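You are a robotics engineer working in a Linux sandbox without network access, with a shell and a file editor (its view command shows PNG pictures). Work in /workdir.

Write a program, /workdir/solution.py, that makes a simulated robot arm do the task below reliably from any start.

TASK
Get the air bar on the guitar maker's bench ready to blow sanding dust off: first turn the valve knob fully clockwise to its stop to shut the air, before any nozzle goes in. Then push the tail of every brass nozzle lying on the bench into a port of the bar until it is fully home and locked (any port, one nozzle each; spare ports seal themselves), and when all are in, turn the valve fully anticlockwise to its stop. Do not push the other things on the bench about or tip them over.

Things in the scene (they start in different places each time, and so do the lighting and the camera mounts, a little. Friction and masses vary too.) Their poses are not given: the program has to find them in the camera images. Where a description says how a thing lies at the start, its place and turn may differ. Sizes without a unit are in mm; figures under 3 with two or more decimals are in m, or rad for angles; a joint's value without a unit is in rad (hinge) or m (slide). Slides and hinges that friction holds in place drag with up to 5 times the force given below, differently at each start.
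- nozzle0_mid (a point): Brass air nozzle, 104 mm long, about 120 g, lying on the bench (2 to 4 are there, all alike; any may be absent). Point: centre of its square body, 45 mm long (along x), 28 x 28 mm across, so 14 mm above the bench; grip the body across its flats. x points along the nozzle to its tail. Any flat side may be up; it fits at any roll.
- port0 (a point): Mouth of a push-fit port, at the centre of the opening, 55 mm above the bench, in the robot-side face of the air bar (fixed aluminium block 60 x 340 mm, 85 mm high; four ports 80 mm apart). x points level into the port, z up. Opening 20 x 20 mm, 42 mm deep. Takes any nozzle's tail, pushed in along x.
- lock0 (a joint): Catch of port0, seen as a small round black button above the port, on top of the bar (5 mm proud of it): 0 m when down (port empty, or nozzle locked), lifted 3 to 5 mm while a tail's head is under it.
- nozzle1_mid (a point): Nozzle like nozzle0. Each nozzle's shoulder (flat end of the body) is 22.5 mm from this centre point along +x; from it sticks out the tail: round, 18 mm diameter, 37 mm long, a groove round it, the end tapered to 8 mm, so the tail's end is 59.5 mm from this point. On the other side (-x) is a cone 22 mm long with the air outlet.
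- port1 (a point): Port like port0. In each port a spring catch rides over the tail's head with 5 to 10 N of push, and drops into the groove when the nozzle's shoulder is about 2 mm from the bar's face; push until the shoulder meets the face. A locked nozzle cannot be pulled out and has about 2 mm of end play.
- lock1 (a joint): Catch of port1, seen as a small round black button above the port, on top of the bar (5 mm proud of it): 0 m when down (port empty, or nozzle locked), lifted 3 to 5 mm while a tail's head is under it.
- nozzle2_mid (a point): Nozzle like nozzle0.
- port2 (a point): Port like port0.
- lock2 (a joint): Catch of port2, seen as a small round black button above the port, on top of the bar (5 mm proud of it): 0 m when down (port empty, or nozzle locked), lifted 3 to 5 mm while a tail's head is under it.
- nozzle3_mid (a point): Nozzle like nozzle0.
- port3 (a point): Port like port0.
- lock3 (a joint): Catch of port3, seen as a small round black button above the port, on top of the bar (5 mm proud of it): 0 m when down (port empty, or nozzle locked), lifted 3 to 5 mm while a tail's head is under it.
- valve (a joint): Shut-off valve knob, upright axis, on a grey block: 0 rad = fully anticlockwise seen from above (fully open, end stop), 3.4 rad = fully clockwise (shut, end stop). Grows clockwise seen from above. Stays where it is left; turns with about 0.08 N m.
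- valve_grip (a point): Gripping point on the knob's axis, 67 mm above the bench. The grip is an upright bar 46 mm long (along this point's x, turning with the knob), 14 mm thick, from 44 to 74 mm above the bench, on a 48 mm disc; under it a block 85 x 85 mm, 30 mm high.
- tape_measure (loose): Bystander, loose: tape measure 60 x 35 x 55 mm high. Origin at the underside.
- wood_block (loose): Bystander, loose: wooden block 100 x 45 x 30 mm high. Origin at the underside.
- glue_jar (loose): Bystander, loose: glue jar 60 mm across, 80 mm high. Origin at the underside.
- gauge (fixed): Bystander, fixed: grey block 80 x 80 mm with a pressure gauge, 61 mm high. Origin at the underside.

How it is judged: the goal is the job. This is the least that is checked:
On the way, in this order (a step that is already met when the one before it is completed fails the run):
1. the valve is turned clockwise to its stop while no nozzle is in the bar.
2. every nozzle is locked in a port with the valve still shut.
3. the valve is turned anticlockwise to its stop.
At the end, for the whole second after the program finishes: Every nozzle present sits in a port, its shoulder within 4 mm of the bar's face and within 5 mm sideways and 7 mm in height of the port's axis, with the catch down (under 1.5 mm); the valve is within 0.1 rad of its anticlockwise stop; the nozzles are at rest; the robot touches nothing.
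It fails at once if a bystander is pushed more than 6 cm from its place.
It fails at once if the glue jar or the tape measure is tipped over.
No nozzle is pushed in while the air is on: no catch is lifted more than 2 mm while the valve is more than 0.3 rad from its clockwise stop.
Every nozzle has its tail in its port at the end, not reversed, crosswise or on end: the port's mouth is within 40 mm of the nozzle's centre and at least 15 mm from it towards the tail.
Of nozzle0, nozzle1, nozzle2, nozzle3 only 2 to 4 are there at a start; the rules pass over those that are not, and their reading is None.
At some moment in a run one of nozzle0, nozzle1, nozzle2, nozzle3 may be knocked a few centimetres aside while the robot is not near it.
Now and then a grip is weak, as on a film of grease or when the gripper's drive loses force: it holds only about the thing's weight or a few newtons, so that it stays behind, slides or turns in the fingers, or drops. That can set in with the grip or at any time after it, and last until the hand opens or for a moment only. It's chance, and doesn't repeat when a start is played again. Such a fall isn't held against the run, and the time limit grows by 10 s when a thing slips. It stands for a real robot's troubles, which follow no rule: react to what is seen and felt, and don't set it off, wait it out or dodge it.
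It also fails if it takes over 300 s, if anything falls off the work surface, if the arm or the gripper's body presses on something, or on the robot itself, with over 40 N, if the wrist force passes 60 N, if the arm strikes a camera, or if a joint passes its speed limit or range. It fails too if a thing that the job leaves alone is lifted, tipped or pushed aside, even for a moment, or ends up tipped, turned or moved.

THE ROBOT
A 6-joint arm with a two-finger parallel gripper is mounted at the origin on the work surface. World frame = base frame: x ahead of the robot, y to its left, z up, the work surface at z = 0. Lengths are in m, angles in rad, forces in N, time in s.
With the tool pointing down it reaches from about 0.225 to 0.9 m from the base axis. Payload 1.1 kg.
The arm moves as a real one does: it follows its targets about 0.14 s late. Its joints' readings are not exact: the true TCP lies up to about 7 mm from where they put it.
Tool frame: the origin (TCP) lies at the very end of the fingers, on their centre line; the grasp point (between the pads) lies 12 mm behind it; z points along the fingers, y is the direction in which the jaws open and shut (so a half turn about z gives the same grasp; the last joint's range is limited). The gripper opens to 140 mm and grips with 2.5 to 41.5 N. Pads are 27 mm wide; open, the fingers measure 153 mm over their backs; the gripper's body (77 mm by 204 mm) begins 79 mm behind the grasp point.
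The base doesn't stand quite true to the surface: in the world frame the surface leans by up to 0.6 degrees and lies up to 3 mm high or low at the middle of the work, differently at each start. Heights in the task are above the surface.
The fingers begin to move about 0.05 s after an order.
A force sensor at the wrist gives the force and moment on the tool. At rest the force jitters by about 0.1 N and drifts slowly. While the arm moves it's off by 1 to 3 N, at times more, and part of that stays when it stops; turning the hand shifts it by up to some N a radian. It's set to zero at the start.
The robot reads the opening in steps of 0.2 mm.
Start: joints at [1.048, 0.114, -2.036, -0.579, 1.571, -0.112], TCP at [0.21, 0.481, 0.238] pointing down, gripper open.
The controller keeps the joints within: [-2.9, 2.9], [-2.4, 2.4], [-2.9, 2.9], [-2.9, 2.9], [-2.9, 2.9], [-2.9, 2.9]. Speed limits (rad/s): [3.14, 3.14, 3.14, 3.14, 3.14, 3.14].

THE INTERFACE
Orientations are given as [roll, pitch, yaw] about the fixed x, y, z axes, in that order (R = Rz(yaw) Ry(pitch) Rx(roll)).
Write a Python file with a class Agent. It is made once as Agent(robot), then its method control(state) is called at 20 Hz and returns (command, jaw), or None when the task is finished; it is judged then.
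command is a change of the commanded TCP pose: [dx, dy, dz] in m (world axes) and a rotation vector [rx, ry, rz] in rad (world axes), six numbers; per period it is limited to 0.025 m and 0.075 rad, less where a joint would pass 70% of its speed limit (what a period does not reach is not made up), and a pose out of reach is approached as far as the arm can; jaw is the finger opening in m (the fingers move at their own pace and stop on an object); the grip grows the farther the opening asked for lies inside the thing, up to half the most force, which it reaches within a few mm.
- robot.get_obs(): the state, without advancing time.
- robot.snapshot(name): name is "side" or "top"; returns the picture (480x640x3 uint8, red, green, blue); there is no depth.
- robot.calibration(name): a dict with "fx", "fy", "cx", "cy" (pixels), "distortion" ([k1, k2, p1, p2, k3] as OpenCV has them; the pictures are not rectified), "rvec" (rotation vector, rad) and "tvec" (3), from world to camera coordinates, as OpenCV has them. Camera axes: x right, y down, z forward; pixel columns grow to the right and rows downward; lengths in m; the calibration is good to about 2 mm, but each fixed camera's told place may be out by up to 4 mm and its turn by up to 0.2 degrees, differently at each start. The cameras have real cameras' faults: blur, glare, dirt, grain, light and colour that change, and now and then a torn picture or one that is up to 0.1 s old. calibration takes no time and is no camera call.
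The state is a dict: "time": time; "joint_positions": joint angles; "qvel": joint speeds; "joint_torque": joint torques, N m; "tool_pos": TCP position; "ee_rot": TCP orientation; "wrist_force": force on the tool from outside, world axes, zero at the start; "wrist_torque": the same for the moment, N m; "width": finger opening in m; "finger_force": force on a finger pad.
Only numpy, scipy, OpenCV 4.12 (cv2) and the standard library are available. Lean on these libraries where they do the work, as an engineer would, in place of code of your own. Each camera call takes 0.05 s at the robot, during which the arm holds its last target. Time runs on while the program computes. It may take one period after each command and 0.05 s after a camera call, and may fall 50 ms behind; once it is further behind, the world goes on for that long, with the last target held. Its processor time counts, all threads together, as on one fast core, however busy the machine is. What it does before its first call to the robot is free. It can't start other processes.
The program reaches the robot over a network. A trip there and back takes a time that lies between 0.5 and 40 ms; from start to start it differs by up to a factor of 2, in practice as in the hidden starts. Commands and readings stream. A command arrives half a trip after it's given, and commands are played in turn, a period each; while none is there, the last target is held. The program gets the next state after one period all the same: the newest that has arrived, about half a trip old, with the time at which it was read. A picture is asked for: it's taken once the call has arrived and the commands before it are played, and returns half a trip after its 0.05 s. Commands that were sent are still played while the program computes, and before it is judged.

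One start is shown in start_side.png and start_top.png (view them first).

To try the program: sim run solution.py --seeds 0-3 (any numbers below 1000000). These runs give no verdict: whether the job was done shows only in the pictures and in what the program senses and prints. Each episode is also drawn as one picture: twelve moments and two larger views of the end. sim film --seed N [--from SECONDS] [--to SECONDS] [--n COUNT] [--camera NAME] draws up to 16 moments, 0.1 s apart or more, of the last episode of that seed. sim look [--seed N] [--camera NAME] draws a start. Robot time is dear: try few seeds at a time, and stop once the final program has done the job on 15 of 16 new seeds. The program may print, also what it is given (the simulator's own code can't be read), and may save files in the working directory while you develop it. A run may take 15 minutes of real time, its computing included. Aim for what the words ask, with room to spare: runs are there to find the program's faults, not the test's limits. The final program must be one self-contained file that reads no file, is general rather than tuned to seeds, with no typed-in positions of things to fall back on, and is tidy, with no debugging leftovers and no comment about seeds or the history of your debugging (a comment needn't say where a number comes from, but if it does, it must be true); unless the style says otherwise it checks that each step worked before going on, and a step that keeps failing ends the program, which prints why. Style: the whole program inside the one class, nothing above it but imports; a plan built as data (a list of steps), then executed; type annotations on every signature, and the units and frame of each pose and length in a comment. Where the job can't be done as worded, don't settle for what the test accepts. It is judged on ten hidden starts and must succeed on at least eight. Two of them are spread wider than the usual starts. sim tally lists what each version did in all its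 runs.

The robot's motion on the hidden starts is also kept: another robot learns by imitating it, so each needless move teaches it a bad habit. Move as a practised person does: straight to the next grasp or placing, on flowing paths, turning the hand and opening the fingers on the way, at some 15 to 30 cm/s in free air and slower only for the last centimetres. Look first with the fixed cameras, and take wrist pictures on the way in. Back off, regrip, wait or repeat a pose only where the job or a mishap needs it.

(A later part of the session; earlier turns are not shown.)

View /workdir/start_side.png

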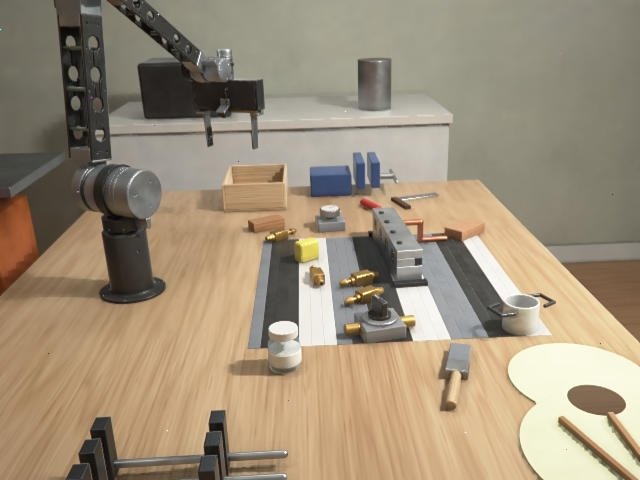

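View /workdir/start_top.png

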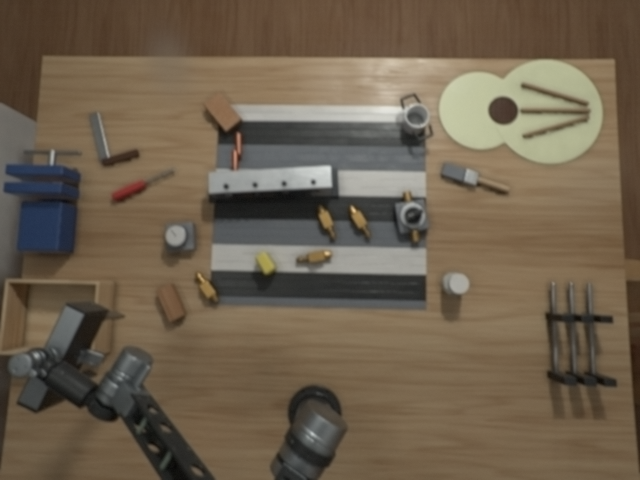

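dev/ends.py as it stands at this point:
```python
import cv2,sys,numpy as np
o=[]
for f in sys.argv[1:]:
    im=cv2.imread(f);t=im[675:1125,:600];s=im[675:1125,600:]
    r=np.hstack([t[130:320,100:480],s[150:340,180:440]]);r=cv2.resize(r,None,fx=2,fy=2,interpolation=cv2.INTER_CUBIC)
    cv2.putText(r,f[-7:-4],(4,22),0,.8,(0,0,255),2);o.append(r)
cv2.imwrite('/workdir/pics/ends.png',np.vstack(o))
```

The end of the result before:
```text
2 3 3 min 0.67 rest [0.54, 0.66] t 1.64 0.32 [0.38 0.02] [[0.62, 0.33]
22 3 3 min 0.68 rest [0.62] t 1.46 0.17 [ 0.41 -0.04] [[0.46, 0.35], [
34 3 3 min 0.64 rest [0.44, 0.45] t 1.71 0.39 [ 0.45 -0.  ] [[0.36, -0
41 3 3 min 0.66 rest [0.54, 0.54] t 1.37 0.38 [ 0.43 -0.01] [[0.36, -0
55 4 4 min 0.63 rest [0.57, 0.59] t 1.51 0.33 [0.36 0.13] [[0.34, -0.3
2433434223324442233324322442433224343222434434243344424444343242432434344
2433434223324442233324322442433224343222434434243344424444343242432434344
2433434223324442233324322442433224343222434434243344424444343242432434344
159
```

```bash
cd /workdir && sim run solution.py --seeds 124-127 2>&1 | cut -c1-300 | head -70; python3 dev/ends.py $(ls -t pics/film_* | head -4 | sort)
```

View /workdir/pics/ends.png

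```text
seed 124: ran (55.47 s, 0.7 s of it while the program computed)
  peaks (forces smoothed over 0.04 s; joint_speed as a share of its limit): {'wrist_N': 31.66, 'joint_speed': 0.59}
  printed:
    Done: 4 nozzles are locked in and the air is on.
seed 125: ran (52.99 s, 0.82 s of it while the program computed)
  peaks (forces smoothed over 0.04 s; joint_speed as a share of its limit): {'wrist_N': 27.31, 'joint_speed': 0.56}
  printed:
    Done: 4 nozzles are locked in and the air is on.
seed 126: ran (34.88 s, 0.57 s of it while the program computed)
  peaks (forces smoothed over 0.04 s; joint_speed as a share of its limit): {'wrist_N': 25.37, 'joint_speed': 0.45}
  printed:
    Done: 2 nozzles are locked in and the air is on.
seed 127: ran (49.32 s, 0.74 s of it while the program computed)
  peaks (forces smoothed over 0.04 s; joint_speed as a share of its limit): {'wrist_N': 21.96, 'joint_speed': 0.57}
  printed:
    Done: 4 nozzles are locked in and the air is on.
seed 124 drawn, picture: /workdir/pics/film_132_124.png
seed 125 drawn, picture: /workdir/pics/film_132_125.png
seed 126 drawn, picture: /workdir/pics/film_132_126.png
seed 127 drawn, picture: /workdir/pics/film_132_127.png
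4 run
```

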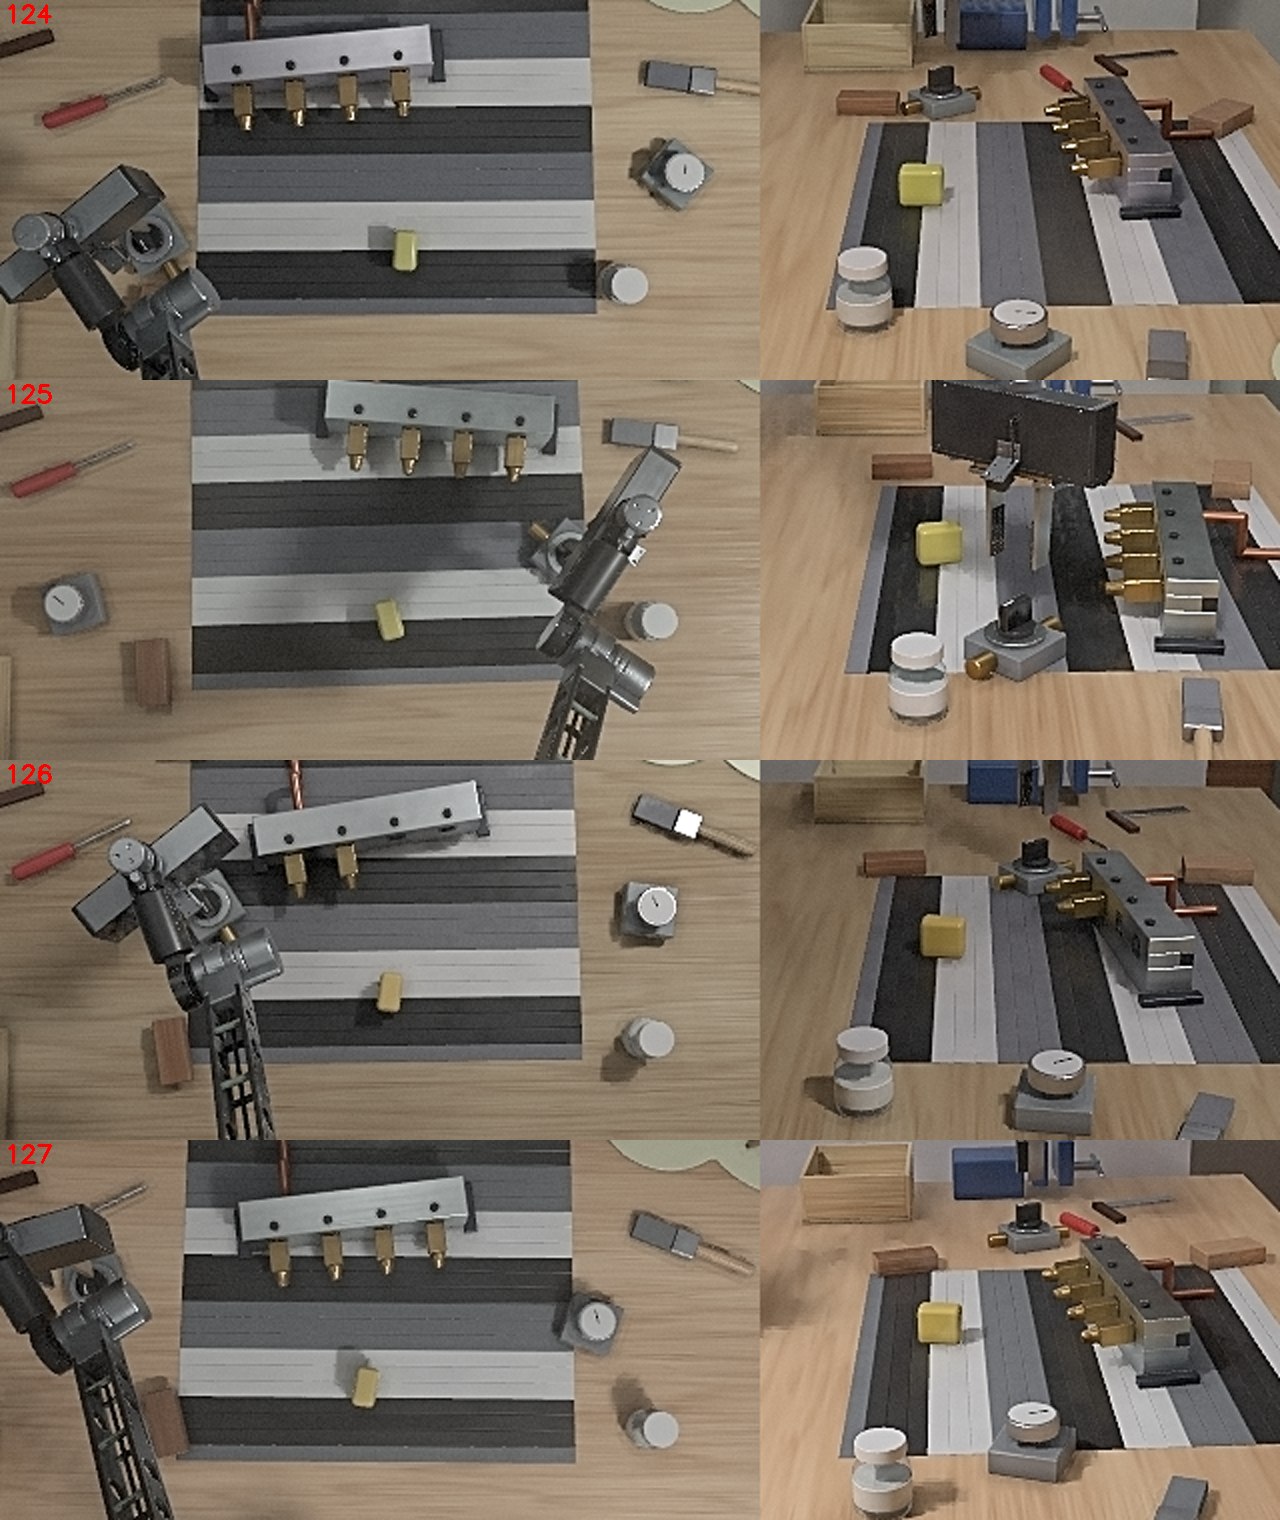

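```bash
cd /workdir && sim run solution.py --seeds 128-131 2>&1 | cut -c1-300 | head -70; python3 dev/ends.py $(ls -t pics/film_* | head -4 | sort)
```

View /workdir/pics/ends.png

```text
seed 128: ran (34.73 s, 0.33 s of it while the program computed)
  peaks (forces smoothed over 0.04 s; joint_speed as a share of its limit): {'wrist_N': 25.86, 'joint_speed': 0.59}
  printed:
    Done: 2 nozzles are locked in and the air is on.
seed 129: ran (48.26 s, 0.37 s of it while the program computed)
  peaks (forces smoothed over 0.04 s; joint_speed as a share of its limit): {'wrist_N': 20.92, 'joint_speed': 0.54}
  printed:
    Done: 3 nozzles are locked in and the air is on.
seed 130: ran (40.91 s, 0.33 s of it while the program computed)
  peaks (forces smoothed over 0.04 s; joint_speed as a share of its limit): {'wrist_N': 23.96, 'joint_speed': 0.48}
  printed:
    Done: 2 nozzles are locked in and the air is on.
seed 131: ran (44.7 s, 0.54 s of it while the program computed)
  peaks (forces smoothed over 0.04 s; joint_speed as a share of its limit): {'wrist_N': 26.8, 'joint_speed': 0.57}
  printed:
    Done: 3 nozzles are locked in and the air is on.
seed 128 drawn, picture: /workdir/pics/film_136_128.png
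seed 129 drawn, picture: /workdir/pics/film_136_129.png
seed 130 drawn, picture: /workdir/pics/film_136_130.png
seed 131 drawn, picture: /workdir/pics/film_136_131.png
4 run
```

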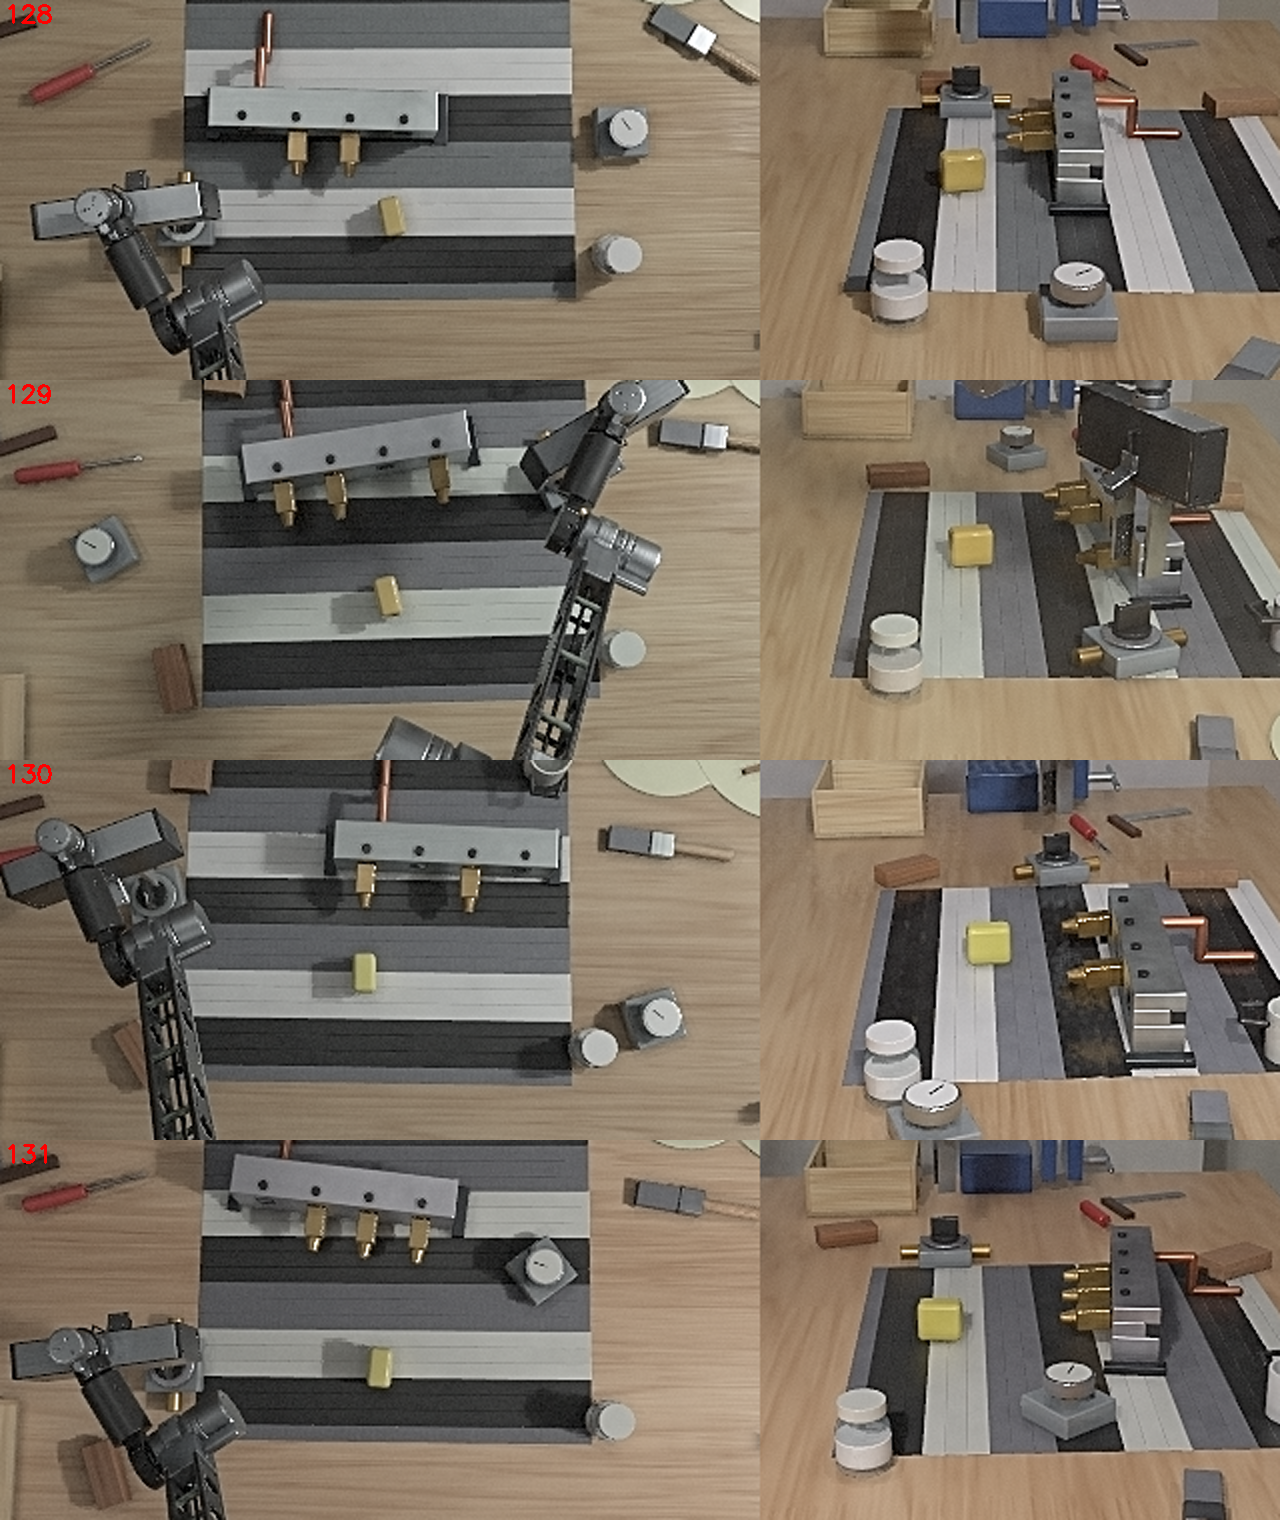

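```bash
cd /workdir && sim run solution.py --seeds 132-135 2>&1 | cut -c1-300 | head -70; python3 dev/ends.py $(ls -t pics/film_* | head -4 | sort)
```

View /workdir/pics/ends.png

```text
seed 132: ran (42.47 s, 0.47 s of it while the program computed)
  peaks (forces smoothed over 0.04 s; joint_speed as a share of its limit): {'wrist_N': 23.57, 'joint_speed': 0.52}
  printed:
    Done: 3 nozzles are locked in and the air is on.
seed 133: ran (52.7 s, 0.52 s of it while the program computed)
  peaks (forces smoothed over 0.04 s; joint_speed as a share of its limit): {'wrist_N': 28.75, 'joint_speed': 0.5}
  printed:
    12.4 s: the grip weakened on lifting; gripping anew
    Done: 4 nozzles are locked in and the air is on.
seed 134: ran (44.18 s, 0.74 s of it while the program computed)
  peaks (forces smoothed over 0.04 s; joint_speed as a share of its limit): {'wrist_N': 29.02, 'joint_speed': 0.55}
  printed:
    Done: 3 nozzles are locked in and the air is on.
seed 135: ran (50.21 s, 0.57 s of it while the program computed)
  peaks (forces smoothed over 0.04 s; joint_speed as a share of its limit): {'wrist_N': 26.52, 'joint_speed': 0.5}
  printed:
    Done: 4 nozzles are locked in and the air is on.
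seed 132 drawn, picture: /workdir/pics/film_140_132.png
seed 133 drawn, picture: /workdir/pics/film_140_133.png
seed 134 drawn, picture: /workdir/pics/film_140_134.png
seed 135 drawn, picture: /workdir/pics/film_140_135.png
4 run
```

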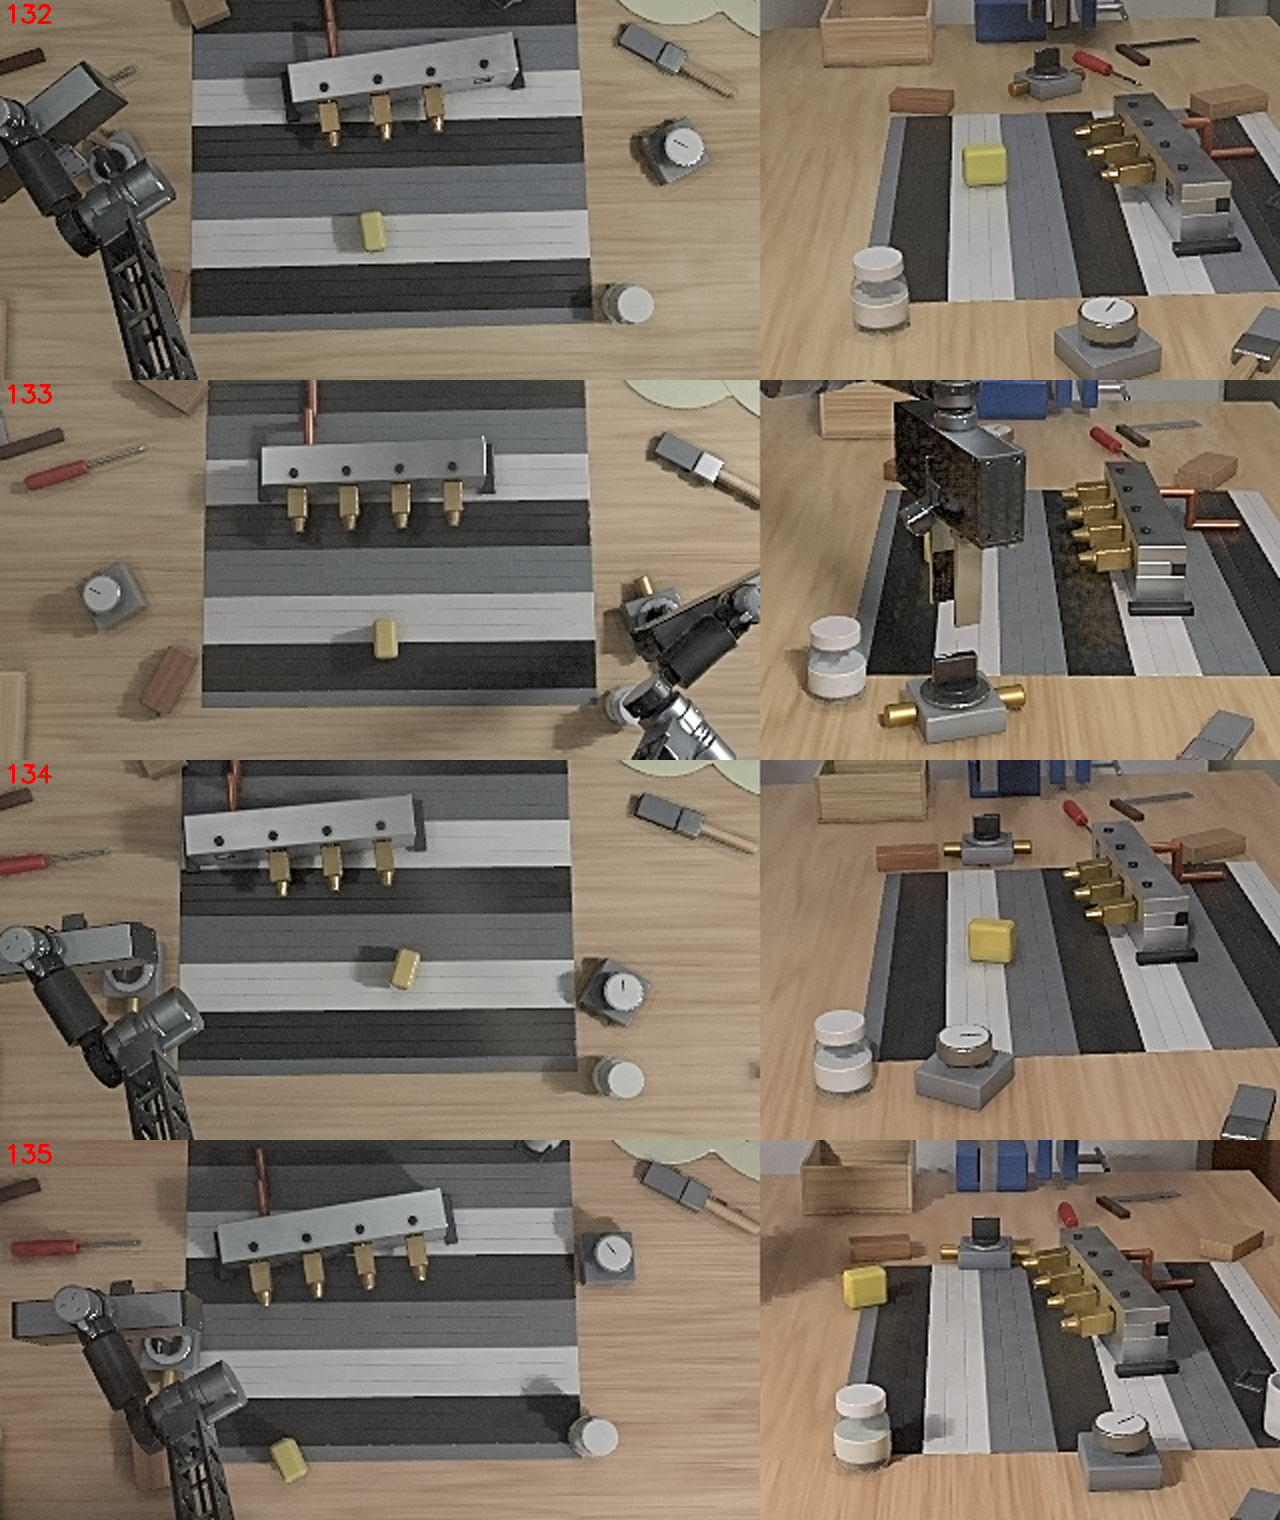

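```bash
cd /workdir && sim run solution.py --seeds 136-139 2>&1 | cut -c1-300 | head -70; python3 dev/ends.py $(ls -t pics/film_* | head -4 | sort); sim tally | tail -16 | cut -c1-220
```

View /workdir/pics/ends.png

```text
seed 136: ran (45.7 s, 0.46 s of it while the program computed)
  peaks (forces smoothed over 0.04 s; joint_speed as a share of its limit): {'wrist_N': 27.09, 'joint_speed': 0.53}
  printed:
    Done: 3 nozzles are locked in and the air is on.
seed 137: ran (50.43 s, 0.49 s of it while the program computed)
  peaks (forces smoothed over 0.04 s; joint_speed as a share of its limit): {'wrist_N': 24.27, 'joint_speed': 0.48}
  printed:
    Done: 4 nozzles are locked in and the air is on.
seed 138: ran (48.9 s, 0.47 s of it while the program computed)
  peaks (forces smoothed over 0.04 s; joint_speed as a share of its limit): {'wrist_N': 28.34, 'joint_speed': 0.51}
  printed:
    Done: 3 nozzles are locked in and the air is on.
seed 139: ran (51.63 s, 0.67 s of it while the program computed)
  peaks (forces smoothed over 0.04 s; joint_speed as a share of its limit): {'wrist_N': 26.28, 'joint_speed': 0.52}
  printed:
    Done: 4 nozzles are locked in and the air is on.
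seed 136 drawn, picture: /workdir/pics/film_144_136.png
seed 137 drawn, picture: /workdir/pics/film_144_137.png
seed 138 drawn, picture: /workdir/pics/film_144_138.png
seed 139 drawn, picture: /workdir/pics/film_144_139.png
4 run
versions 1-9: 58 runs
version 10, solution.py: 4 runs, on seeds 100-103; peak wrist force 29 N, highest fall 56 mm, largest shift of a thing to be left alone 0 mm
version 11, dev/dbg3.py: 2 runs, on seeds 100,102; peak wrist force 28 N, highest fall 17 mm, largest shift of a thing to be left alone 0 mm
version 12, dev/cap.py: 37 runs, on seeds 120,200-235; peak wrist force 0 N, highest fall 0 mm, largest shift of a thing to be left alone 0 mm
version 13, dev/dbg.py: 2 runs, on seeds 100,102; peak wrist force 28 N, highest fall 0 mm, largest shift of a thing to be left alone 0 mm
version 14, dev/dbg3.py: 1 runs, on seeds 102; peak wrist force 29 N, highest fall 0 mm, largest shift of a thing to be left alone 0 mm
version 15, solution.py: 8 runs, on seeds 104-111; peak wrist force 61 N, highest fall 1 mm, largest shift of a thing to be left alone 0 mm
version 16, dev/dbg3.py: 1 runs, on seeds 109; peak wrist force 62 N, highest fall 0 mm, largest shift of a thing to be left alone 0 mm
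version 17, dev/dbg3.py: 1 runs, on seeds 109; peak wrist force 61 N, highest fall 0 mm, largest shift of a thing to be left alone 0 mm
version 18, dev/dbg.py: 1 runs, on seeds 109; peak wrist force 21 N, highest fall 2 mm, largest shift of a thing to be left alone 0 mm
version 19, dev/dbg3.py: 1 runs, on seeds 109; peak wrist force 42 N, highest fall 0 mm, largest shift of a thing to be left alone 0 mm
version 20, solution.py: 12 runs, on seeds 112-123; peak wrist force 29 N, highest fall 12 mm, largest shift of a thing to be left alone 0 mm
version 21, solution.py as it stands: 16 runs, on seeds 124-139; peak wrist force 32 N, highest fall 1 mm, largest shift of a thing to be left alone 0 mm
```

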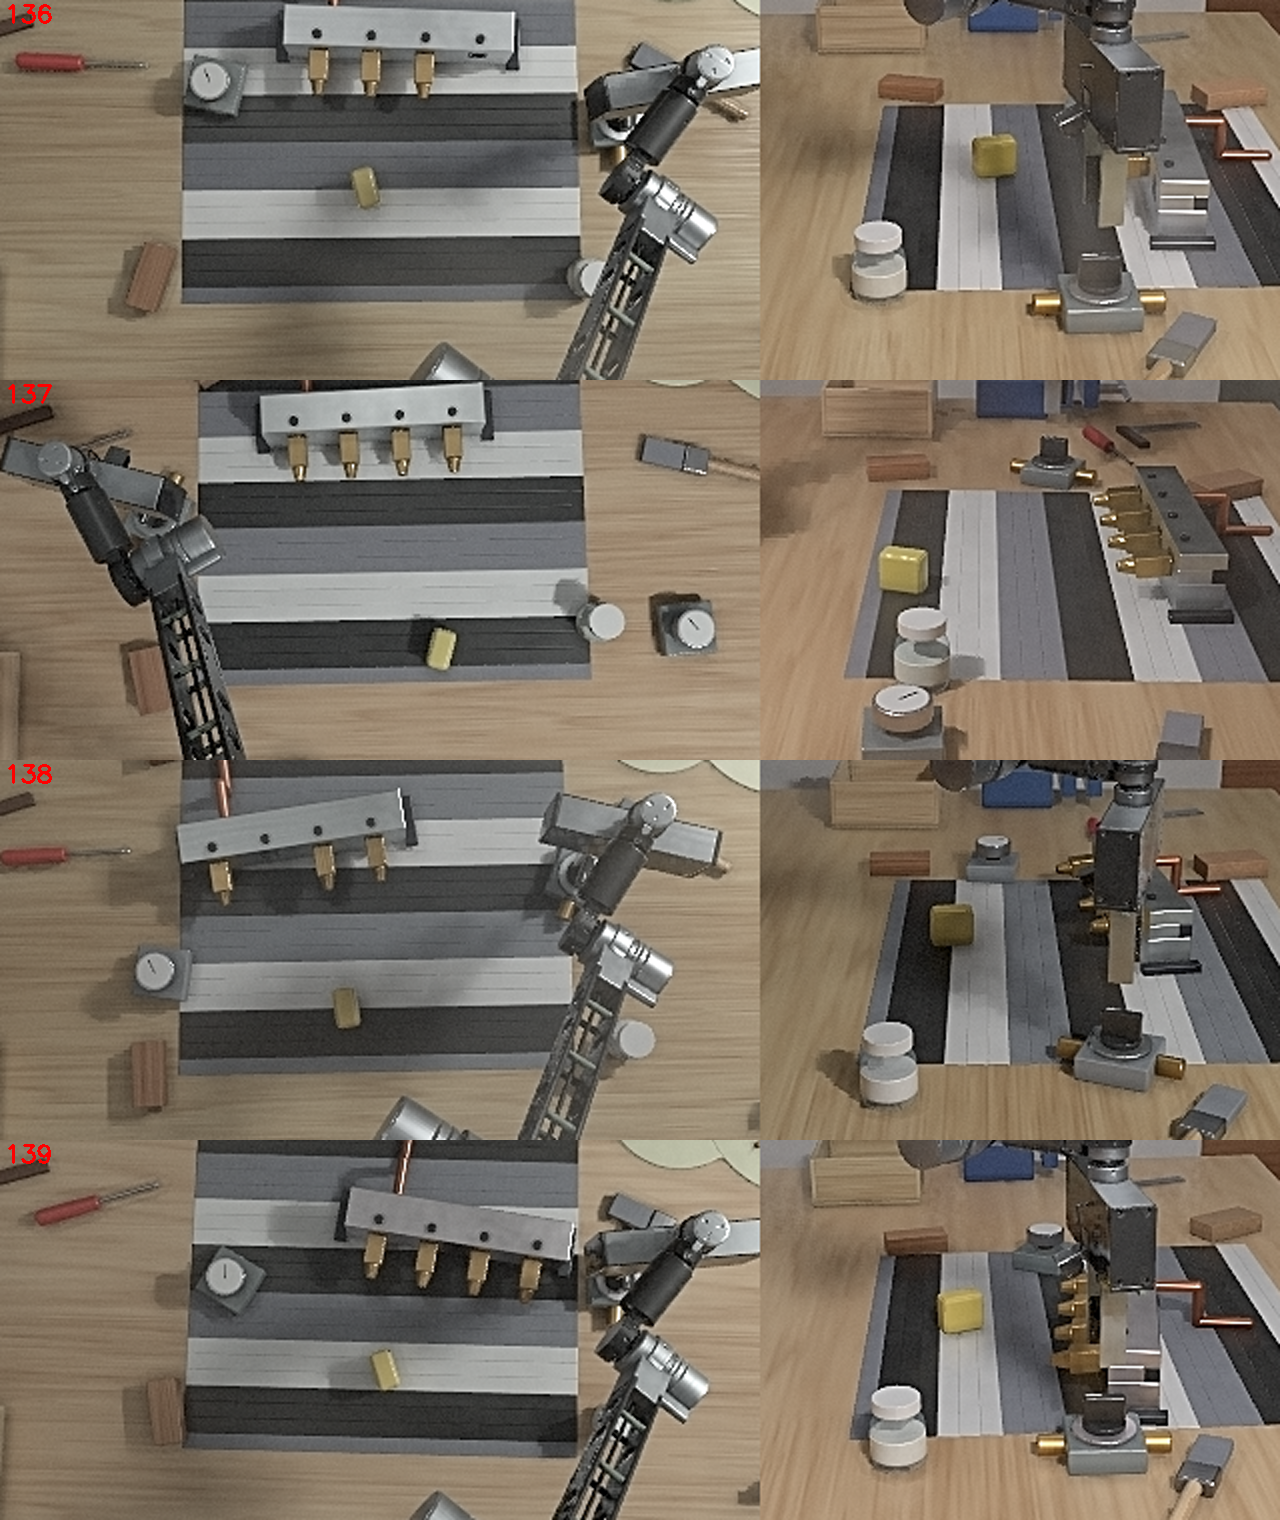

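```bash
cd /workdir && python3 - <<'E'
import ast,re
s=open('solution.py').read();t=ast.parse(s)
print([type(n).__name__ for n in t.body],len(s.splitlines()),max(map(len,s.splitlines())))
for f in ast.walk(t):
    if isinstance(f,ast.FunctionDef):
        if f.returns is None or any(a.annotation is None and a.arg!='self' for a in f.args.args): print('unannotated',f.name)
        if f.name!='__init__' and len(re.findall(r'\b'+f.name+r'\b',s))<2: print('unused',f.name)
for n in re.findall(r'^    ([A-Z_]+) =',s,re.M):
    if 'self.'+n not in s: print('unused',n)
print(re.findall(r'(?i)seed|debug|open\(|todo',s))
E
```

```text
['ImportFrom', 'ImportFrom', 'Import', 'Import', 'ImportFrom', 'ImportFrom', 'ImportFrom', 'ClassDef'] 1232 120
[]
```

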